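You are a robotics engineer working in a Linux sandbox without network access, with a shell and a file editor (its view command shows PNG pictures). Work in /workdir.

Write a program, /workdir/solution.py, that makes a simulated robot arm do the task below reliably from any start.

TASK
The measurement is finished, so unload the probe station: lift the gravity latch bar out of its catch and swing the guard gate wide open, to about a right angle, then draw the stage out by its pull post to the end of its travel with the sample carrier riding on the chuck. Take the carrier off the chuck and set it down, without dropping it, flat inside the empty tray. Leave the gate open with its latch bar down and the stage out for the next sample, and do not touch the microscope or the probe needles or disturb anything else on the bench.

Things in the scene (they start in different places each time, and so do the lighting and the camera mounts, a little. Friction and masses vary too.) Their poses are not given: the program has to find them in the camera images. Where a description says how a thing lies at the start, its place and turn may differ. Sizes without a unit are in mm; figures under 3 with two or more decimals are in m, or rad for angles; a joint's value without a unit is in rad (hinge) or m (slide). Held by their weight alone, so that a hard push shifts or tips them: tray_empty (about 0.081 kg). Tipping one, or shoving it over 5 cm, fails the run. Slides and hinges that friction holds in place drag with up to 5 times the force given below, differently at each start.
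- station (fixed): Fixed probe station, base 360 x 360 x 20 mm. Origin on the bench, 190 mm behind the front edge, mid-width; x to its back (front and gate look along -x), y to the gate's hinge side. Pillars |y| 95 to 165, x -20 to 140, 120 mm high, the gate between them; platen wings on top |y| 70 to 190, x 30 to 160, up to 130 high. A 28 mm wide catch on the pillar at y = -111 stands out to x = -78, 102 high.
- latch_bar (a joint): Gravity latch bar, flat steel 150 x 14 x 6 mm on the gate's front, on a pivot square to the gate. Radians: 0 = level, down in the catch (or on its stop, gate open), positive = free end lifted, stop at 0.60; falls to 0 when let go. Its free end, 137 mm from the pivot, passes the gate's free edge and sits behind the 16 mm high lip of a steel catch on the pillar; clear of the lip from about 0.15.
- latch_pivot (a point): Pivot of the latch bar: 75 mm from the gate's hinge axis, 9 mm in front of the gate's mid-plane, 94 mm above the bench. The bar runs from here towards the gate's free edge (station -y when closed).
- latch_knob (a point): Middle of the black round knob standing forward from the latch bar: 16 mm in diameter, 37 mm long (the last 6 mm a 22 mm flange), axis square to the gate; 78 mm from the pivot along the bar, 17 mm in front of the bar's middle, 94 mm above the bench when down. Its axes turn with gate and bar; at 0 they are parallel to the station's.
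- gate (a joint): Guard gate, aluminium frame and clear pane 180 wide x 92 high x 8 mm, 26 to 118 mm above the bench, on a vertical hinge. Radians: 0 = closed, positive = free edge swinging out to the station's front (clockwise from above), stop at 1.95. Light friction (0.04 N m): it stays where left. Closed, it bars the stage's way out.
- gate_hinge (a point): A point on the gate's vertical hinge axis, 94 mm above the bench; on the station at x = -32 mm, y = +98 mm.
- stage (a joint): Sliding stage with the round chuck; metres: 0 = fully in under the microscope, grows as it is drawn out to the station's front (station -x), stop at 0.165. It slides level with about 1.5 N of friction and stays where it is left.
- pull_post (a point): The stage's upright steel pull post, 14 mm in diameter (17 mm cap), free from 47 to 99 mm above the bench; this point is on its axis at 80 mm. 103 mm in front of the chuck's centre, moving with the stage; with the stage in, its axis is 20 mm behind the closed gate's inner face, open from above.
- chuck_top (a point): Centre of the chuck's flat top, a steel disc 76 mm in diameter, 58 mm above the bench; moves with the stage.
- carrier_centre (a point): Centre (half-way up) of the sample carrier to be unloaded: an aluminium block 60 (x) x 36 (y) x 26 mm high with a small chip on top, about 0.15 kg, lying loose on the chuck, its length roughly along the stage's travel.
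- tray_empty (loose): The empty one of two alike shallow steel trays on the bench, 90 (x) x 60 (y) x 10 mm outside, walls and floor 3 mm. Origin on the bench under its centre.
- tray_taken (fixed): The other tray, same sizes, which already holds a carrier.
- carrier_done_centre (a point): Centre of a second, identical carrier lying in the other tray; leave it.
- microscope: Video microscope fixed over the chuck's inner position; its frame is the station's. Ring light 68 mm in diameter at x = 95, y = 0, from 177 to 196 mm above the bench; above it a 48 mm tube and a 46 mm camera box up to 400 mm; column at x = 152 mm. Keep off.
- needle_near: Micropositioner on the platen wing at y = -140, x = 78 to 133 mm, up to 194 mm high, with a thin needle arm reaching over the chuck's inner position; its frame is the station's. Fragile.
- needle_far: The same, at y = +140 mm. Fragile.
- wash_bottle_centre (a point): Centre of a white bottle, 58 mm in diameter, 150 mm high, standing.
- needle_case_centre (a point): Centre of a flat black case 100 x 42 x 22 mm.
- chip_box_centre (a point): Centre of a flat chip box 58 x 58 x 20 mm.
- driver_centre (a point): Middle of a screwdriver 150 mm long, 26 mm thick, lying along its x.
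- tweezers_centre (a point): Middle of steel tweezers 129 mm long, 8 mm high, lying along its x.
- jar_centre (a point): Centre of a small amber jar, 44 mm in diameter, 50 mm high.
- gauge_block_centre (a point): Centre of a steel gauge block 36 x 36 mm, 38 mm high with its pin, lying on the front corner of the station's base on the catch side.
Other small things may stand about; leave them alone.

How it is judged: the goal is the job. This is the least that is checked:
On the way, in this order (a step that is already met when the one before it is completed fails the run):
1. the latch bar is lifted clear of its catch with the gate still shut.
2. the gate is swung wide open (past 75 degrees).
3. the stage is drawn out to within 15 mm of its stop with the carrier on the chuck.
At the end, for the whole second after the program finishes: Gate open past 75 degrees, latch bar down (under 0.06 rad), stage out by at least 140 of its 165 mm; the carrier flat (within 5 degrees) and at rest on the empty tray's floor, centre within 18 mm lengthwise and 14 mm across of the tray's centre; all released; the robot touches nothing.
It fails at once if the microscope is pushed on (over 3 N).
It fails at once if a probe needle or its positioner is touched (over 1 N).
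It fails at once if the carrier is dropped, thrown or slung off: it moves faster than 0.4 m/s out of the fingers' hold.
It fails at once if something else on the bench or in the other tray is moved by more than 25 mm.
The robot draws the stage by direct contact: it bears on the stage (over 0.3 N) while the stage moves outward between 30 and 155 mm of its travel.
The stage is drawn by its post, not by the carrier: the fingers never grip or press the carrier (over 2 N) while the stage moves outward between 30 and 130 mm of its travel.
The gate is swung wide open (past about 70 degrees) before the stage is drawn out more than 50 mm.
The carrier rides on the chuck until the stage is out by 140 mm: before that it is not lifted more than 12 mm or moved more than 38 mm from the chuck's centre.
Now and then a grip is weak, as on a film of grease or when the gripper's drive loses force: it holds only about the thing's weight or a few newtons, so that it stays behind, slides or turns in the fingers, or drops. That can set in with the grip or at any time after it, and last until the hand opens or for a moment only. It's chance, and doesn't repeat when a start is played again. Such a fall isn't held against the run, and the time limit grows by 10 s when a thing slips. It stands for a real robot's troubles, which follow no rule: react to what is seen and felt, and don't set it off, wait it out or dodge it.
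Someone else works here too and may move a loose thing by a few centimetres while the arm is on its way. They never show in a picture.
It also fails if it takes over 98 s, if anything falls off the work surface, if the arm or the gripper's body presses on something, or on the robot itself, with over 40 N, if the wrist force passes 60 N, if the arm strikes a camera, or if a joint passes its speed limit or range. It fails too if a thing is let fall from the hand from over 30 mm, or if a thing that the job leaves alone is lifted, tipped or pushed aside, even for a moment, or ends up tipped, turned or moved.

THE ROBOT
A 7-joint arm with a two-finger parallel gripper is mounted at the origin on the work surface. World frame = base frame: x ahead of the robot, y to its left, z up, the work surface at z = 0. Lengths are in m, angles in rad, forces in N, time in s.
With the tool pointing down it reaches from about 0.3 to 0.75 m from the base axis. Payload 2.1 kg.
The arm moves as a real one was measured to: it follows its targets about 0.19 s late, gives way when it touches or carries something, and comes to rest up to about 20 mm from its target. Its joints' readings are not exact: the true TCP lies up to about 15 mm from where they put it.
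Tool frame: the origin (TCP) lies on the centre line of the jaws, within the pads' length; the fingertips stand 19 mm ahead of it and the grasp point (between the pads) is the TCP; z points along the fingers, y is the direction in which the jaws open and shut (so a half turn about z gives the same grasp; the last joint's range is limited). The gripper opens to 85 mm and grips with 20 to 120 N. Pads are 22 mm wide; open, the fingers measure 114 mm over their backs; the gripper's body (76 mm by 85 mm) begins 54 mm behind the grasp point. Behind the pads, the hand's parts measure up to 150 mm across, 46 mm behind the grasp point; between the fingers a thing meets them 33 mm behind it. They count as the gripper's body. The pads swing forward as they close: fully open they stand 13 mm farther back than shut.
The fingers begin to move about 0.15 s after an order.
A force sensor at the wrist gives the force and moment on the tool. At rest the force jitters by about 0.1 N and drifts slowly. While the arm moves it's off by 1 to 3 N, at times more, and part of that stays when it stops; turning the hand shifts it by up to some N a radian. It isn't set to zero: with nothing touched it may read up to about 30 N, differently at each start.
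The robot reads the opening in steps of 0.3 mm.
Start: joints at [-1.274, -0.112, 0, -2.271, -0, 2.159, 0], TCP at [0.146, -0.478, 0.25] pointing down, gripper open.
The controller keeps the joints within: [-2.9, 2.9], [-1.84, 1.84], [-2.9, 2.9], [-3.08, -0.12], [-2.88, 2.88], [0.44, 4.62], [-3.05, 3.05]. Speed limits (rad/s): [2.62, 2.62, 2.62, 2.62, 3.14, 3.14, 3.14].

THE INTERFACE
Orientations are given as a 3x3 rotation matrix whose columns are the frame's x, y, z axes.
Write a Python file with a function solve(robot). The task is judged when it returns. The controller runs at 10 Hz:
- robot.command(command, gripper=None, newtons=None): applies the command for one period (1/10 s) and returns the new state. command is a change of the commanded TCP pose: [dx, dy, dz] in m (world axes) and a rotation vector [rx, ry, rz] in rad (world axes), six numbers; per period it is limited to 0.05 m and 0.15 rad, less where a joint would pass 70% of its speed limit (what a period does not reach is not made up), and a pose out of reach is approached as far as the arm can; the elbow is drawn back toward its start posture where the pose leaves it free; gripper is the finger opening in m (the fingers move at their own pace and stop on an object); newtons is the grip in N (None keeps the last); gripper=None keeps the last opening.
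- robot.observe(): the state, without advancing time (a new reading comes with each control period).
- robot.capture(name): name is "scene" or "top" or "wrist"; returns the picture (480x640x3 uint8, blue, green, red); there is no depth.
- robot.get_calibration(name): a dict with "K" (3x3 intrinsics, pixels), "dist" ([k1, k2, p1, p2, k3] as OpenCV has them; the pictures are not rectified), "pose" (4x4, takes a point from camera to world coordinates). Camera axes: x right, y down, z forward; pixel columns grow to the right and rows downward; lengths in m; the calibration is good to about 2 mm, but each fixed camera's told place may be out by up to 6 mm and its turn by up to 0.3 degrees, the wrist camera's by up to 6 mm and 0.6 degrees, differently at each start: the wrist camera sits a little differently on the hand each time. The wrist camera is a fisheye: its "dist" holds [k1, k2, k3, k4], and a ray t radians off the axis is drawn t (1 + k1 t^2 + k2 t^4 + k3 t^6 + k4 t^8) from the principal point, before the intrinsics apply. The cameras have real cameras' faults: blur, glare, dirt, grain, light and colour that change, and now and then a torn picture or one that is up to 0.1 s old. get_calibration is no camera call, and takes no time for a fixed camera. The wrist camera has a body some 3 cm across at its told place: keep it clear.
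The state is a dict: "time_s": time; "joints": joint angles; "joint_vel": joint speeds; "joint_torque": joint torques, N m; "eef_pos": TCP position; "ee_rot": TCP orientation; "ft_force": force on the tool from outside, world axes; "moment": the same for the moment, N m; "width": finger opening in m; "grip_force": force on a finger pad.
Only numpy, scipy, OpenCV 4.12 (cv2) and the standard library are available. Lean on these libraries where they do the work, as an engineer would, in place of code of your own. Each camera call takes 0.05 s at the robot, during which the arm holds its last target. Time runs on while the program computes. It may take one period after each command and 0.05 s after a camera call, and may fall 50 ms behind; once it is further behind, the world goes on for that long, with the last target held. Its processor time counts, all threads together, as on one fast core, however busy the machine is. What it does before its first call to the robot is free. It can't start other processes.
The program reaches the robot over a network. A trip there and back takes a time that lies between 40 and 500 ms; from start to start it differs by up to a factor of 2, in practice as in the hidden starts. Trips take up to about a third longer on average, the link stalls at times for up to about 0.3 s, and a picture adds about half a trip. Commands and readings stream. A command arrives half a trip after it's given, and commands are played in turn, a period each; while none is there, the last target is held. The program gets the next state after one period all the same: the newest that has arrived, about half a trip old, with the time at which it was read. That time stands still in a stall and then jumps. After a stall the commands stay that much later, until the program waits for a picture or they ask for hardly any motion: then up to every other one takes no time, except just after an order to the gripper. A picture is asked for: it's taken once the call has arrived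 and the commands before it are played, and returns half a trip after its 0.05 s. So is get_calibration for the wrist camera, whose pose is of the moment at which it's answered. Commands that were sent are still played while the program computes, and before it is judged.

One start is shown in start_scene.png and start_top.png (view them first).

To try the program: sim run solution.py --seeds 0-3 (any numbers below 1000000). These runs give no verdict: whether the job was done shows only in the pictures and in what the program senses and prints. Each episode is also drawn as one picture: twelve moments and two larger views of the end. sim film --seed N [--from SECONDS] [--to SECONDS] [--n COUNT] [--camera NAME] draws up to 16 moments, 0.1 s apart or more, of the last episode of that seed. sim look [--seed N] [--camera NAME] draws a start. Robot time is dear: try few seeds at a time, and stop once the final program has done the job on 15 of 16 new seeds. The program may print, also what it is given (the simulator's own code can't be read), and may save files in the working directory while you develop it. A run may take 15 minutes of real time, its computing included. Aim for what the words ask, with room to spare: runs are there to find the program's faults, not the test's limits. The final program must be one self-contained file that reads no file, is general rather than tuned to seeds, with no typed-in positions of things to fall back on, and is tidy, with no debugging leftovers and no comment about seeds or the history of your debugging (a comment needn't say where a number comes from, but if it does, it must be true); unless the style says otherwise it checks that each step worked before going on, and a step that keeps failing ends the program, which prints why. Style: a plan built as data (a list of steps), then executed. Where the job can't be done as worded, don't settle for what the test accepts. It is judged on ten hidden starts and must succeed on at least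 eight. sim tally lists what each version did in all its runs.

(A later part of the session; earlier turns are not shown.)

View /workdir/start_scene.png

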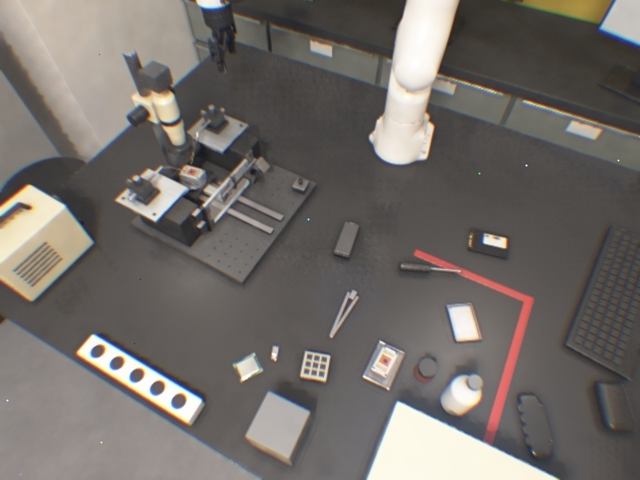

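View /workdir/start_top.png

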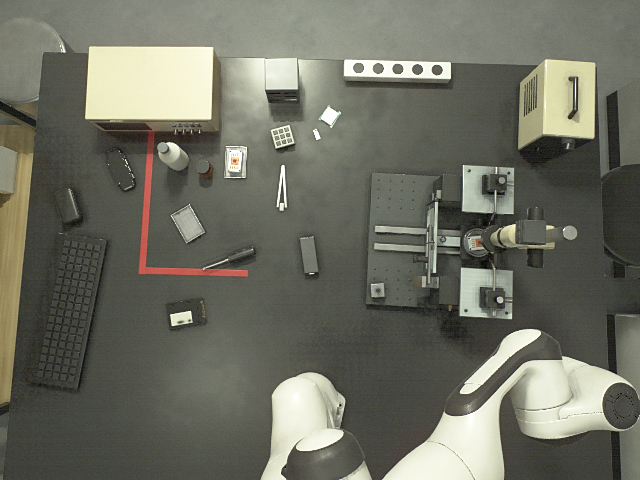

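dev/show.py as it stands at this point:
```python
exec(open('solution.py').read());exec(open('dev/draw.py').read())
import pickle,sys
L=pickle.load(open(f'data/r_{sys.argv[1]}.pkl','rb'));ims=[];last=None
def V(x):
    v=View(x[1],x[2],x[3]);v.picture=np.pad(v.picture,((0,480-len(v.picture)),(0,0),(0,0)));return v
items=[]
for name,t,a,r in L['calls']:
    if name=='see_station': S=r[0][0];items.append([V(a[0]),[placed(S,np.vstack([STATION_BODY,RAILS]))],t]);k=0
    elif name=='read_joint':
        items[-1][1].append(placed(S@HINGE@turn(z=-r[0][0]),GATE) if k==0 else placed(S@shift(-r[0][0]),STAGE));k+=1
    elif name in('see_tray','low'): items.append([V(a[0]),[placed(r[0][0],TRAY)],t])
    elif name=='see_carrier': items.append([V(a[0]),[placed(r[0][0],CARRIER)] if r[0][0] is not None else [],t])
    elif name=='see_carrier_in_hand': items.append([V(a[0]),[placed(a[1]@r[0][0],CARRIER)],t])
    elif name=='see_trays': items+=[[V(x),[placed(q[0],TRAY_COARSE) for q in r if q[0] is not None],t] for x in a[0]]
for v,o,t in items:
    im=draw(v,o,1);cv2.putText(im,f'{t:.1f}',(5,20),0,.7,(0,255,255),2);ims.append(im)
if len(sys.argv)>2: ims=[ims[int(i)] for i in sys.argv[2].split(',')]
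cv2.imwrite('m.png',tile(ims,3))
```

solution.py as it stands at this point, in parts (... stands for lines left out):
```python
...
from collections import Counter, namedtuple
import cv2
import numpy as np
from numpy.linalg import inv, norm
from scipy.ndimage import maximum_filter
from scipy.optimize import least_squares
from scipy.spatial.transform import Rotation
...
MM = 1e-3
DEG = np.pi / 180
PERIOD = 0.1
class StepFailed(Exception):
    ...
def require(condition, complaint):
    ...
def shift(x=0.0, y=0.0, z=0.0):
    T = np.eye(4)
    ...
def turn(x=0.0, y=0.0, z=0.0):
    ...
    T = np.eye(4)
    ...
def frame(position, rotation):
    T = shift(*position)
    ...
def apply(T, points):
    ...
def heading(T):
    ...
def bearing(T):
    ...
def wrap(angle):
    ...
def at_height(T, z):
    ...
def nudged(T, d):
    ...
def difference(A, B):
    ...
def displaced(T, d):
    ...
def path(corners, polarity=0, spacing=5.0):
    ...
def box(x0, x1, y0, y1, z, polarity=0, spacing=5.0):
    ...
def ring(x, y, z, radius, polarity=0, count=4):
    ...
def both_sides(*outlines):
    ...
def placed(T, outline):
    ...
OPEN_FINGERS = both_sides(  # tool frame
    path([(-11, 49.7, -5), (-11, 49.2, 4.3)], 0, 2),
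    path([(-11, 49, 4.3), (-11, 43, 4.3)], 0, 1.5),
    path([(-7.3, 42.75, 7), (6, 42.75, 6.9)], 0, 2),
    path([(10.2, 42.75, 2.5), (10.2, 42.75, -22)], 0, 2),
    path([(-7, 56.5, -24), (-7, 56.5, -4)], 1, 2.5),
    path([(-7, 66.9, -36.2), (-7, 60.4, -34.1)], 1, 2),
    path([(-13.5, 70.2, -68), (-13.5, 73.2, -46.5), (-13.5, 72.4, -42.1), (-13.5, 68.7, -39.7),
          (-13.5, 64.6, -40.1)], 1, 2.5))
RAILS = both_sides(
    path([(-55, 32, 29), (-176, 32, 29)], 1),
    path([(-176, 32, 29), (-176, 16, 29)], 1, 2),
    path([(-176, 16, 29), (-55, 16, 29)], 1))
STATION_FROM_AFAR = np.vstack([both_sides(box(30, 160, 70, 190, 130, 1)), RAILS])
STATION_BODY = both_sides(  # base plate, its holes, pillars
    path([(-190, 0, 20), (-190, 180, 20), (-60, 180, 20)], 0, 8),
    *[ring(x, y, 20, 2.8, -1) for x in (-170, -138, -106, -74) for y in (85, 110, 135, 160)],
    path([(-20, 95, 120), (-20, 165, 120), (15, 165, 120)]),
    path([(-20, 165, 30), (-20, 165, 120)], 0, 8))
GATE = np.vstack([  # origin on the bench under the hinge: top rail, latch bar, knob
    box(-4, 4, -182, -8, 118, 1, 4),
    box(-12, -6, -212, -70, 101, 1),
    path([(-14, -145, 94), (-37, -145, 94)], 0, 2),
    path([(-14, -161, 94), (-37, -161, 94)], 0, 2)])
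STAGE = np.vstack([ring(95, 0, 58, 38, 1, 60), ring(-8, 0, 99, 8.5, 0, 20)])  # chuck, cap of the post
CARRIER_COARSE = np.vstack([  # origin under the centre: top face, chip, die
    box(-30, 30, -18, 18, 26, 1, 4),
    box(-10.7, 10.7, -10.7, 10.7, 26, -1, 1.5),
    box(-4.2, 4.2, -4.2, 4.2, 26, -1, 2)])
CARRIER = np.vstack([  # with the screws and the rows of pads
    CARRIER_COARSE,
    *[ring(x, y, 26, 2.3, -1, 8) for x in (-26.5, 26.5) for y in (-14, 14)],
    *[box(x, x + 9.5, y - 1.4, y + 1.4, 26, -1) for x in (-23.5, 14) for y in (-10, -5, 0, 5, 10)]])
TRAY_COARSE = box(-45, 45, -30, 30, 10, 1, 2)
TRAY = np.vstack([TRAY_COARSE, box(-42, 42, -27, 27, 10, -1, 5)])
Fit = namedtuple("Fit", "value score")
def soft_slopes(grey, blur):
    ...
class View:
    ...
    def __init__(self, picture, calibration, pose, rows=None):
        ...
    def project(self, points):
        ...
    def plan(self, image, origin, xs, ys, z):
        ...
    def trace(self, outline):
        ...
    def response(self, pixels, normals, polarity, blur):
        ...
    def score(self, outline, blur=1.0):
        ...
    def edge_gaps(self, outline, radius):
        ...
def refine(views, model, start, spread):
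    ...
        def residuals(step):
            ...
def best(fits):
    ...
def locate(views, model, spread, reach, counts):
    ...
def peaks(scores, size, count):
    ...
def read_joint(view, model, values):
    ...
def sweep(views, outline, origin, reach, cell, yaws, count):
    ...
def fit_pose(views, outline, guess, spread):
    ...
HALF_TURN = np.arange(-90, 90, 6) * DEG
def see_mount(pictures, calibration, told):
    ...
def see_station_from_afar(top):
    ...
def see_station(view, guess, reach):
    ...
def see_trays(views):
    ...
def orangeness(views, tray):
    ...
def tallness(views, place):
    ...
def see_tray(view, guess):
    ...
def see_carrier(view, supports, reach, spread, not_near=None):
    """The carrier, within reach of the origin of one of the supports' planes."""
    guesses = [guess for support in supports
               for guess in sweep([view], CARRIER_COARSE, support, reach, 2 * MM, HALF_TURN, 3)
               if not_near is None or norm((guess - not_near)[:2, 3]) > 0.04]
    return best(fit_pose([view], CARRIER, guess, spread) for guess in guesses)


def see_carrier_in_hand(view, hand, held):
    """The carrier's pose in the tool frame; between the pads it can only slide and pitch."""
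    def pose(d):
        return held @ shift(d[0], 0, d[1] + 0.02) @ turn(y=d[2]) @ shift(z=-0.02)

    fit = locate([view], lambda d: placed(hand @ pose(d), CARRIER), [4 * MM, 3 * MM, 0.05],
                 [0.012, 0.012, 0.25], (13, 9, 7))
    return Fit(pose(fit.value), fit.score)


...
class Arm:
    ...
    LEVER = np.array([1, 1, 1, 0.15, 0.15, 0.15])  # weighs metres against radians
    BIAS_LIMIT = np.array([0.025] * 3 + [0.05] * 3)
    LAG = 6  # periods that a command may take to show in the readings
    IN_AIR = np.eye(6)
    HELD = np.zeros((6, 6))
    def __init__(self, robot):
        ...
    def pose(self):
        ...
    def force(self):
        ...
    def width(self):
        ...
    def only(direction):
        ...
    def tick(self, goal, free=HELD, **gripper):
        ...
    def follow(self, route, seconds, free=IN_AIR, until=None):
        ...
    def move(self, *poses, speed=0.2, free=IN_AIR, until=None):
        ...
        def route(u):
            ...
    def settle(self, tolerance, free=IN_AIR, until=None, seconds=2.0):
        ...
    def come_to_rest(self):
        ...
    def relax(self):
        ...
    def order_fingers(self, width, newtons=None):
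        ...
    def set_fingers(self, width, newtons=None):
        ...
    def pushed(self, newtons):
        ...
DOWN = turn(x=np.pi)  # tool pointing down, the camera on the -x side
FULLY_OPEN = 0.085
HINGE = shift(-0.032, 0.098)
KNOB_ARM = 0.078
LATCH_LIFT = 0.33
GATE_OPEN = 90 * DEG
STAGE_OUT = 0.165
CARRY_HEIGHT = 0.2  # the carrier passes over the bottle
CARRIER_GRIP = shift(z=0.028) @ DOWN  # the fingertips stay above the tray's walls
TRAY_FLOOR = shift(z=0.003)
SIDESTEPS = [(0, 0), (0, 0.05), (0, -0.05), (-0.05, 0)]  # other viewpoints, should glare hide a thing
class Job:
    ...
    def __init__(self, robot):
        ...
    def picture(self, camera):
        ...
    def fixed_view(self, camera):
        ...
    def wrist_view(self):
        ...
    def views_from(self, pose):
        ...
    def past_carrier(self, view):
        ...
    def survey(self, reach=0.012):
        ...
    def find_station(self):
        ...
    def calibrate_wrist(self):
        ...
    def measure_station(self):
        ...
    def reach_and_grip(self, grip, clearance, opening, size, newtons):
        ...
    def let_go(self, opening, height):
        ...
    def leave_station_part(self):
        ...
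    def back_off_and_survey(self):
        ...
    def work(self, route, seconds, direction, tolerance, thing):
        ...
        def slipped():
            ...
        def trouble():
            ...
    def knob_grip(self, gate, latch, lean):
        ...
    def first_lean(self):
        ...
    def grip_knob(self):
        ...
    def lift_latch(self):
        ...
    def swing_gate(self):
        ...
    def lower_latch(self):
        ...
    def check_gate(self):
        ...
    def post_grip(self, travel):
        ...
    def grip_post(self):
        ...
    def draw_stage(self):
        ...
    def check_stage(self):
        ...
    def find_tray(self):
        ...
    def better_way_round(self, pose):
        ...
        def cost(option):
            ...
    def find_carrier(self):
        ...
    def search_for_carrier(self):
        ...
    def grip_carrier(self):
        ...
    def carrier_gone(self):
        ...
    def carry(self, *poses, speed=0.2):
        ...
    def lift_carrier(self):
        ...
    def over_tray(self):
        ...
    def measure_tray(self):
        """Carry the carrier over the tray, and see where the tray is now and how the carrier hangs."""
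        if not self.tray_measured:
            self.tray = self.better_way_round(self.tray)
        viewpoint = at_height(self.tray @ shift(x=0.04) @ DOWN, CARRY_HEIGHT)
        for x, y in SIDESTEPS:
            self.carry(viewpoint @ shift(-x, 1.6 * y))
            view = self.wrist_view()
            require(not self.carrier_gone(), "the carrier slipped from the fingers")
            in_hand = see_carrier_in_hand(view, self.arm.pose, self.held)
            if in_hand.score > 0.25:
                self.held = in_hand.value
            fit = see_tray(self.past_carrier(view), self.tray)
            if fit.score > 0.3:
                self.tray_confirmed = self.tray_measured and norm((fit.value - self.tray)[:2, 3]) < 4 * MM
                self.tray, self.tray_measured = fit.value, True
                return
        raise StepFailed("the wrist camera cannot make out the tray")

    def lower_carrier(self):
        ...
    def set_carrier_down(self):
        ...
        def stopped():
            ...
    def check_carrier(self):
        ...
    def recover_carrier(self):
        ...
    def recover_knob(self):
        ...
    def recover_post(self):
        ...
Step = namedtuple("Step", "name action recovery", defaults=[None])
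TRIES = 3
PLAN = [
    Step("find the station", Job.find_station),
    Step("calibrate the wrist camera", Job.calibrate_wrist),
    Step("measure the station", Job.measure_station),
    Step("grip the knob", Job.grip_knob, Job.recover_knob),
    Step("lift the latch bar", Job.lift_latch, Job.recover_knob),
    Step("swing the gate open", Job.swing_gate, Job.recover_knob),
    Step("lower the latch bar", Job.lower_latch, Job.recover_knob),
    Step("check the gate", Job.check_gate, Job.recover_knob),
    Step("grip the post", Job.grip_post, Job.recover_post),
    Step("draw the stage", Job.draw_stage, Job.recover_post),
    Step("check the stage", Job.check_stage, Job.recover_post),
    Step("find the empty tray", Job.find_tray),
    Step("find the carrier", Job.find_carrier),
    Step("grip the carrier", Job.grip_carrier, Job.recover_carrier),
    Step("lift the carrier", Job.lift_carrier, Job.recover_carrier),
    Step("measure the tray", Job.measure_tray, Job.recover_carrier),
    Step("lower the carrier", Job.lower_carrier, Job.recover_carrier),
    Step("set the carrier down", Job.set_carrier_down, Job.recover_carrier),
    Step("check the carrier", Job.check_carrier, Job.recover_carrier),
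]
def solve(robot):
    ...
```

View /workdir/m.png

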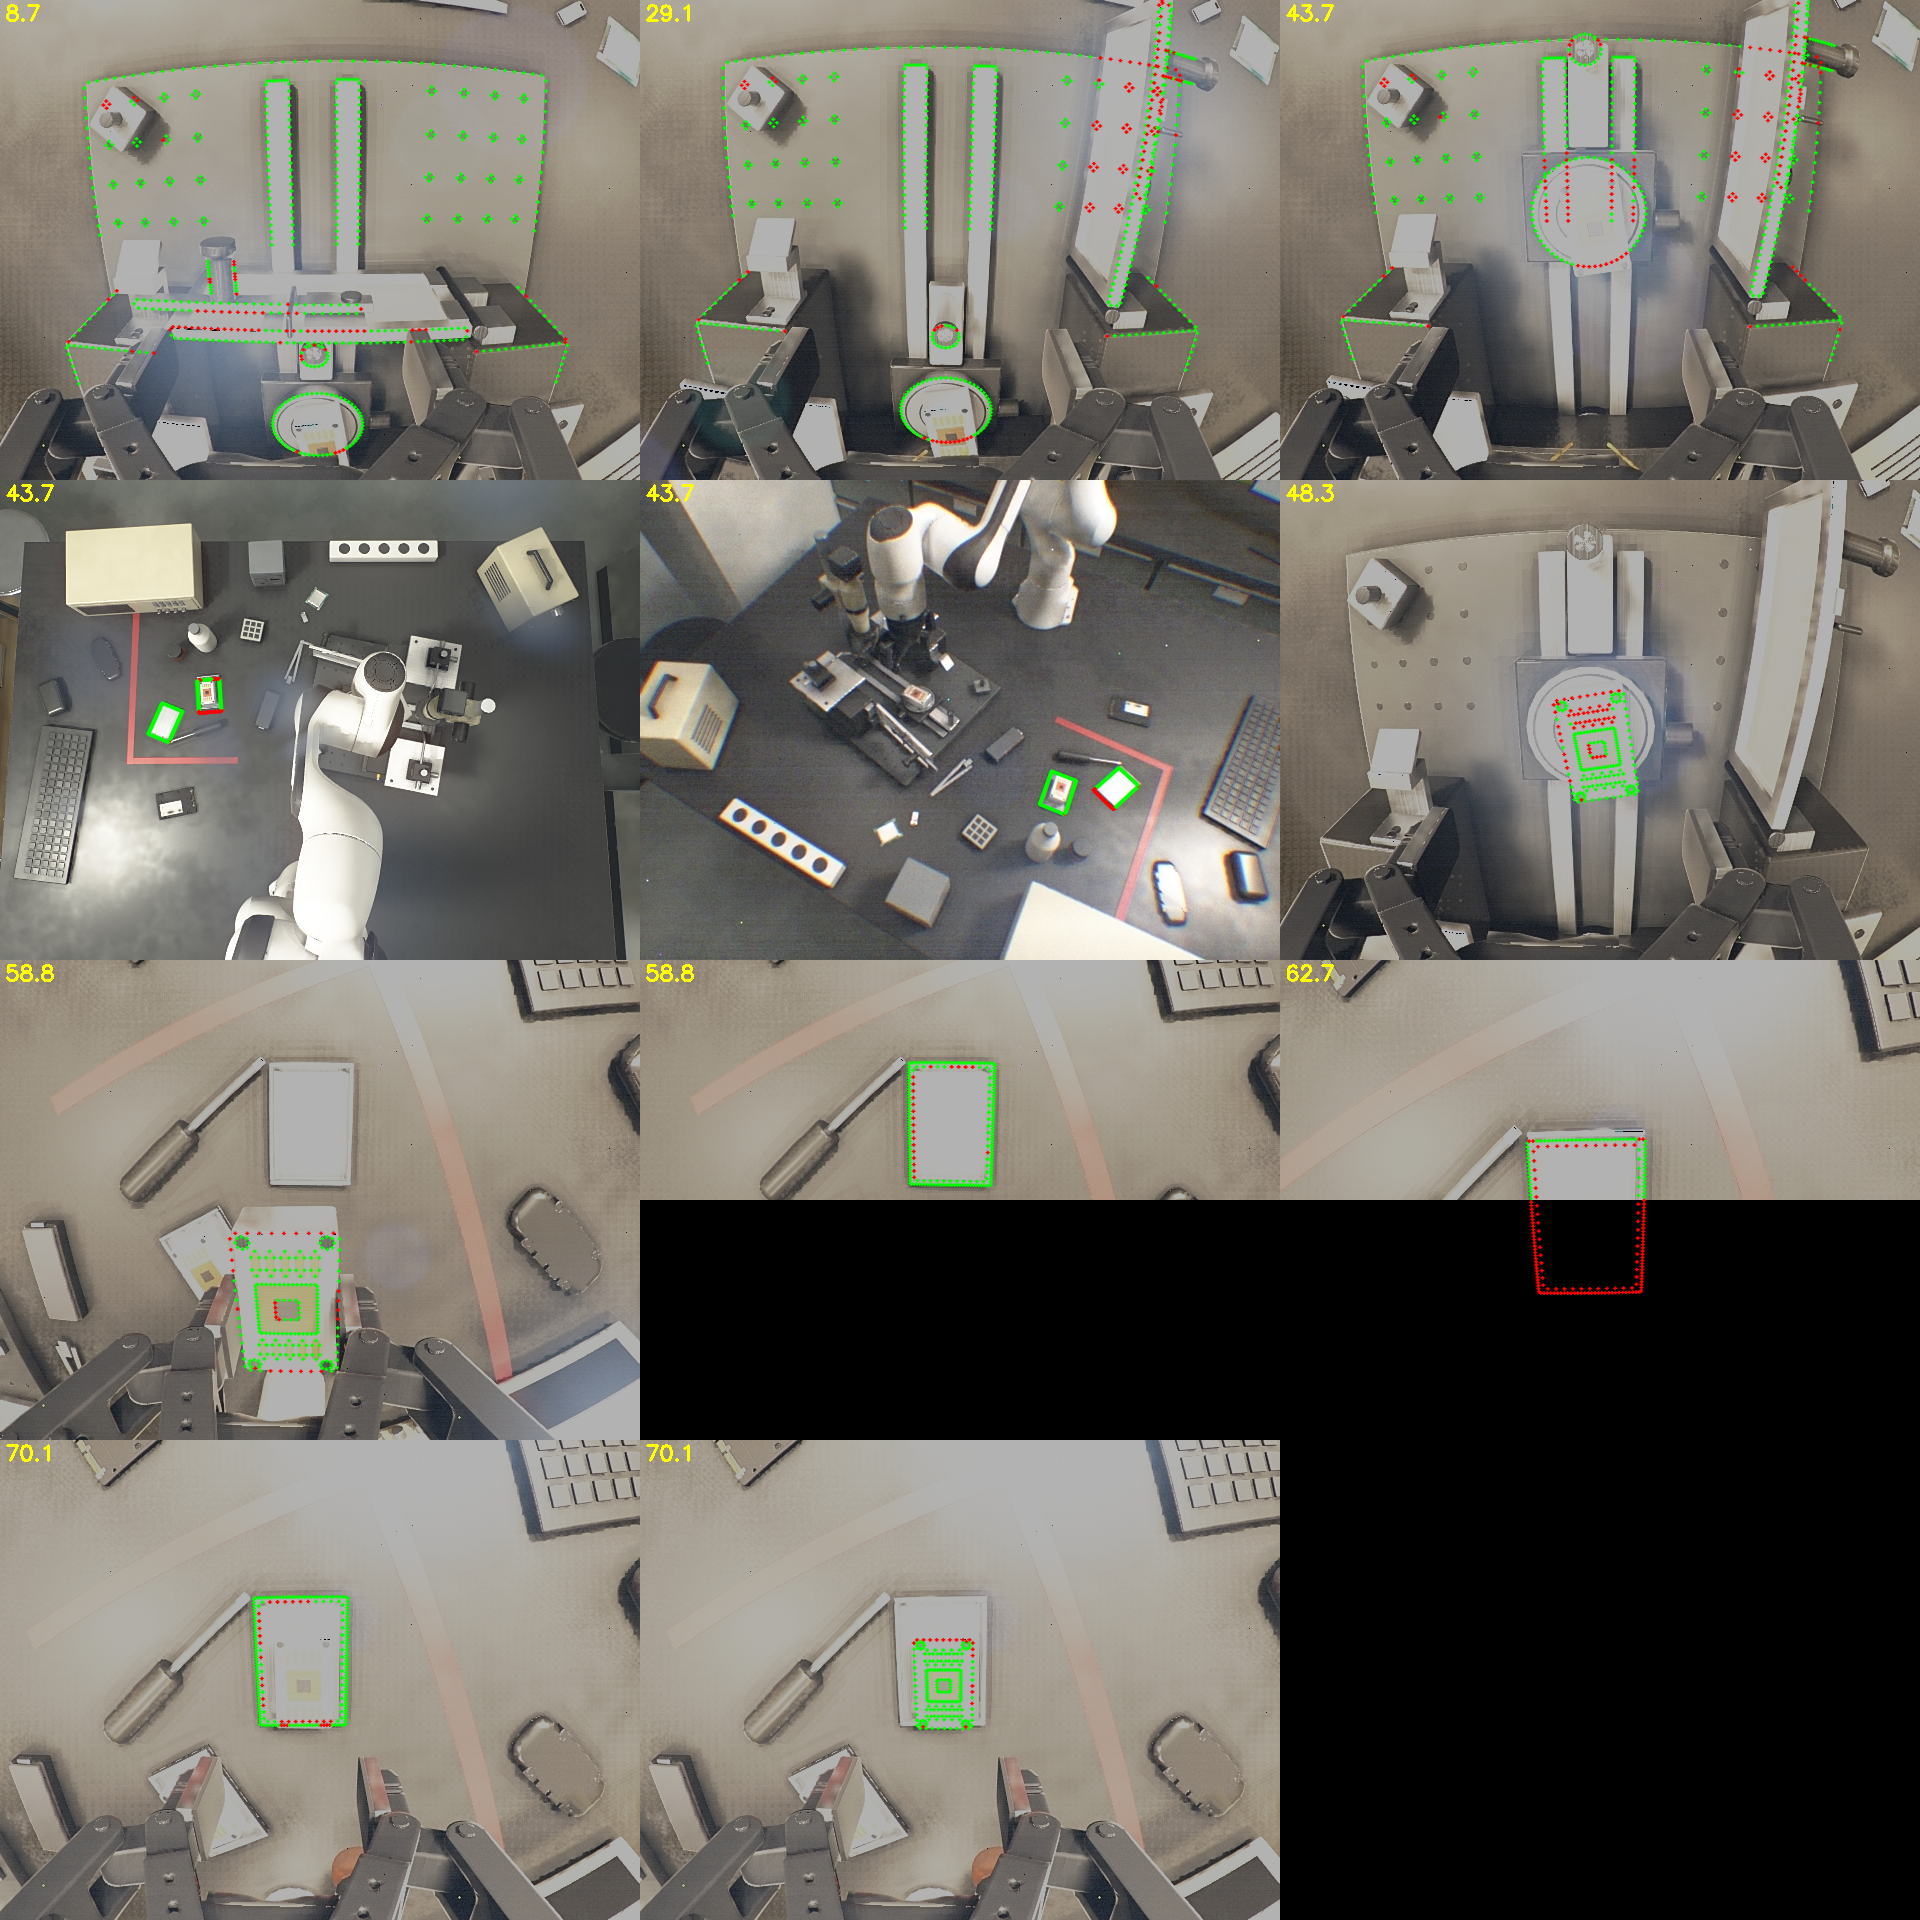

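```bash
cd /workdir; cat > dev/t6.py <<'E'
exec(open('solution.py').read());exec(open('dev/draw.py').read())
import pickle,sys
np.set_printoptions(precision=2,suppress=True,linewidth=170)
L=pickle.load(open('data/r_0.pkl','rb'))
for name,t,a,r in L['calls']:
    if name=='see_carrier_in_hand':
        print(a[2][:3,3]*1e3,r[0][0][:3,3]*1e3,Rotation.from_matrix((inv(a[2])@r[0][0])[:3,:3]).as_rotvec()/DEG)
        v=View(*a[0][1:]);g=np.arange(-.04,.04,.0001)
        cv2.imwrite('m.png',np.hstack([v.plan(v.picture,a[1]@a[2],g,g,.026),cv2.resize(v.picture[230:430,190:390],None,fx=4,fy=4,interpolation=cv2.INTER_CUBIC)]))
        parts={'top':box(-30,30,-18,18,26,1,4),'chip':box(-10.7,10.7,-10.7,10.7,26,-1,1.5),'screws':np.vstack([ring(x, y, 26, 2.3, -1, 8) for x in (-26.5, 26.5) for y in (-14, 14)]),'die':box(-4.2, 4.2, -4.2, 4.2, 26, -1, 2)}
        for k,o in parts.items():
            f=locate([v],lambda d:placed(nudged(a[1]@a[2],d),o),[.004]*3,[.004]*3,(9,9,9));print(k,f.value*1e3,f.score)
E
python3 dev/t6.py
```

View /workdir/m.png

```text
[-0.43  0.   29.88] [-3.63  0.   29.97] [ 0.    0.52 -0.  ]
top [-0.52 -0.16 -3.31] 0.44068819403011367
chip [-3.5  -0.06  0.76] 0.7766004588666308
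screws [-3.14 -0.07 -0.01] 0.81993077882165
die [-2.54 -0.4   0.28] 0.4936289445029859
```

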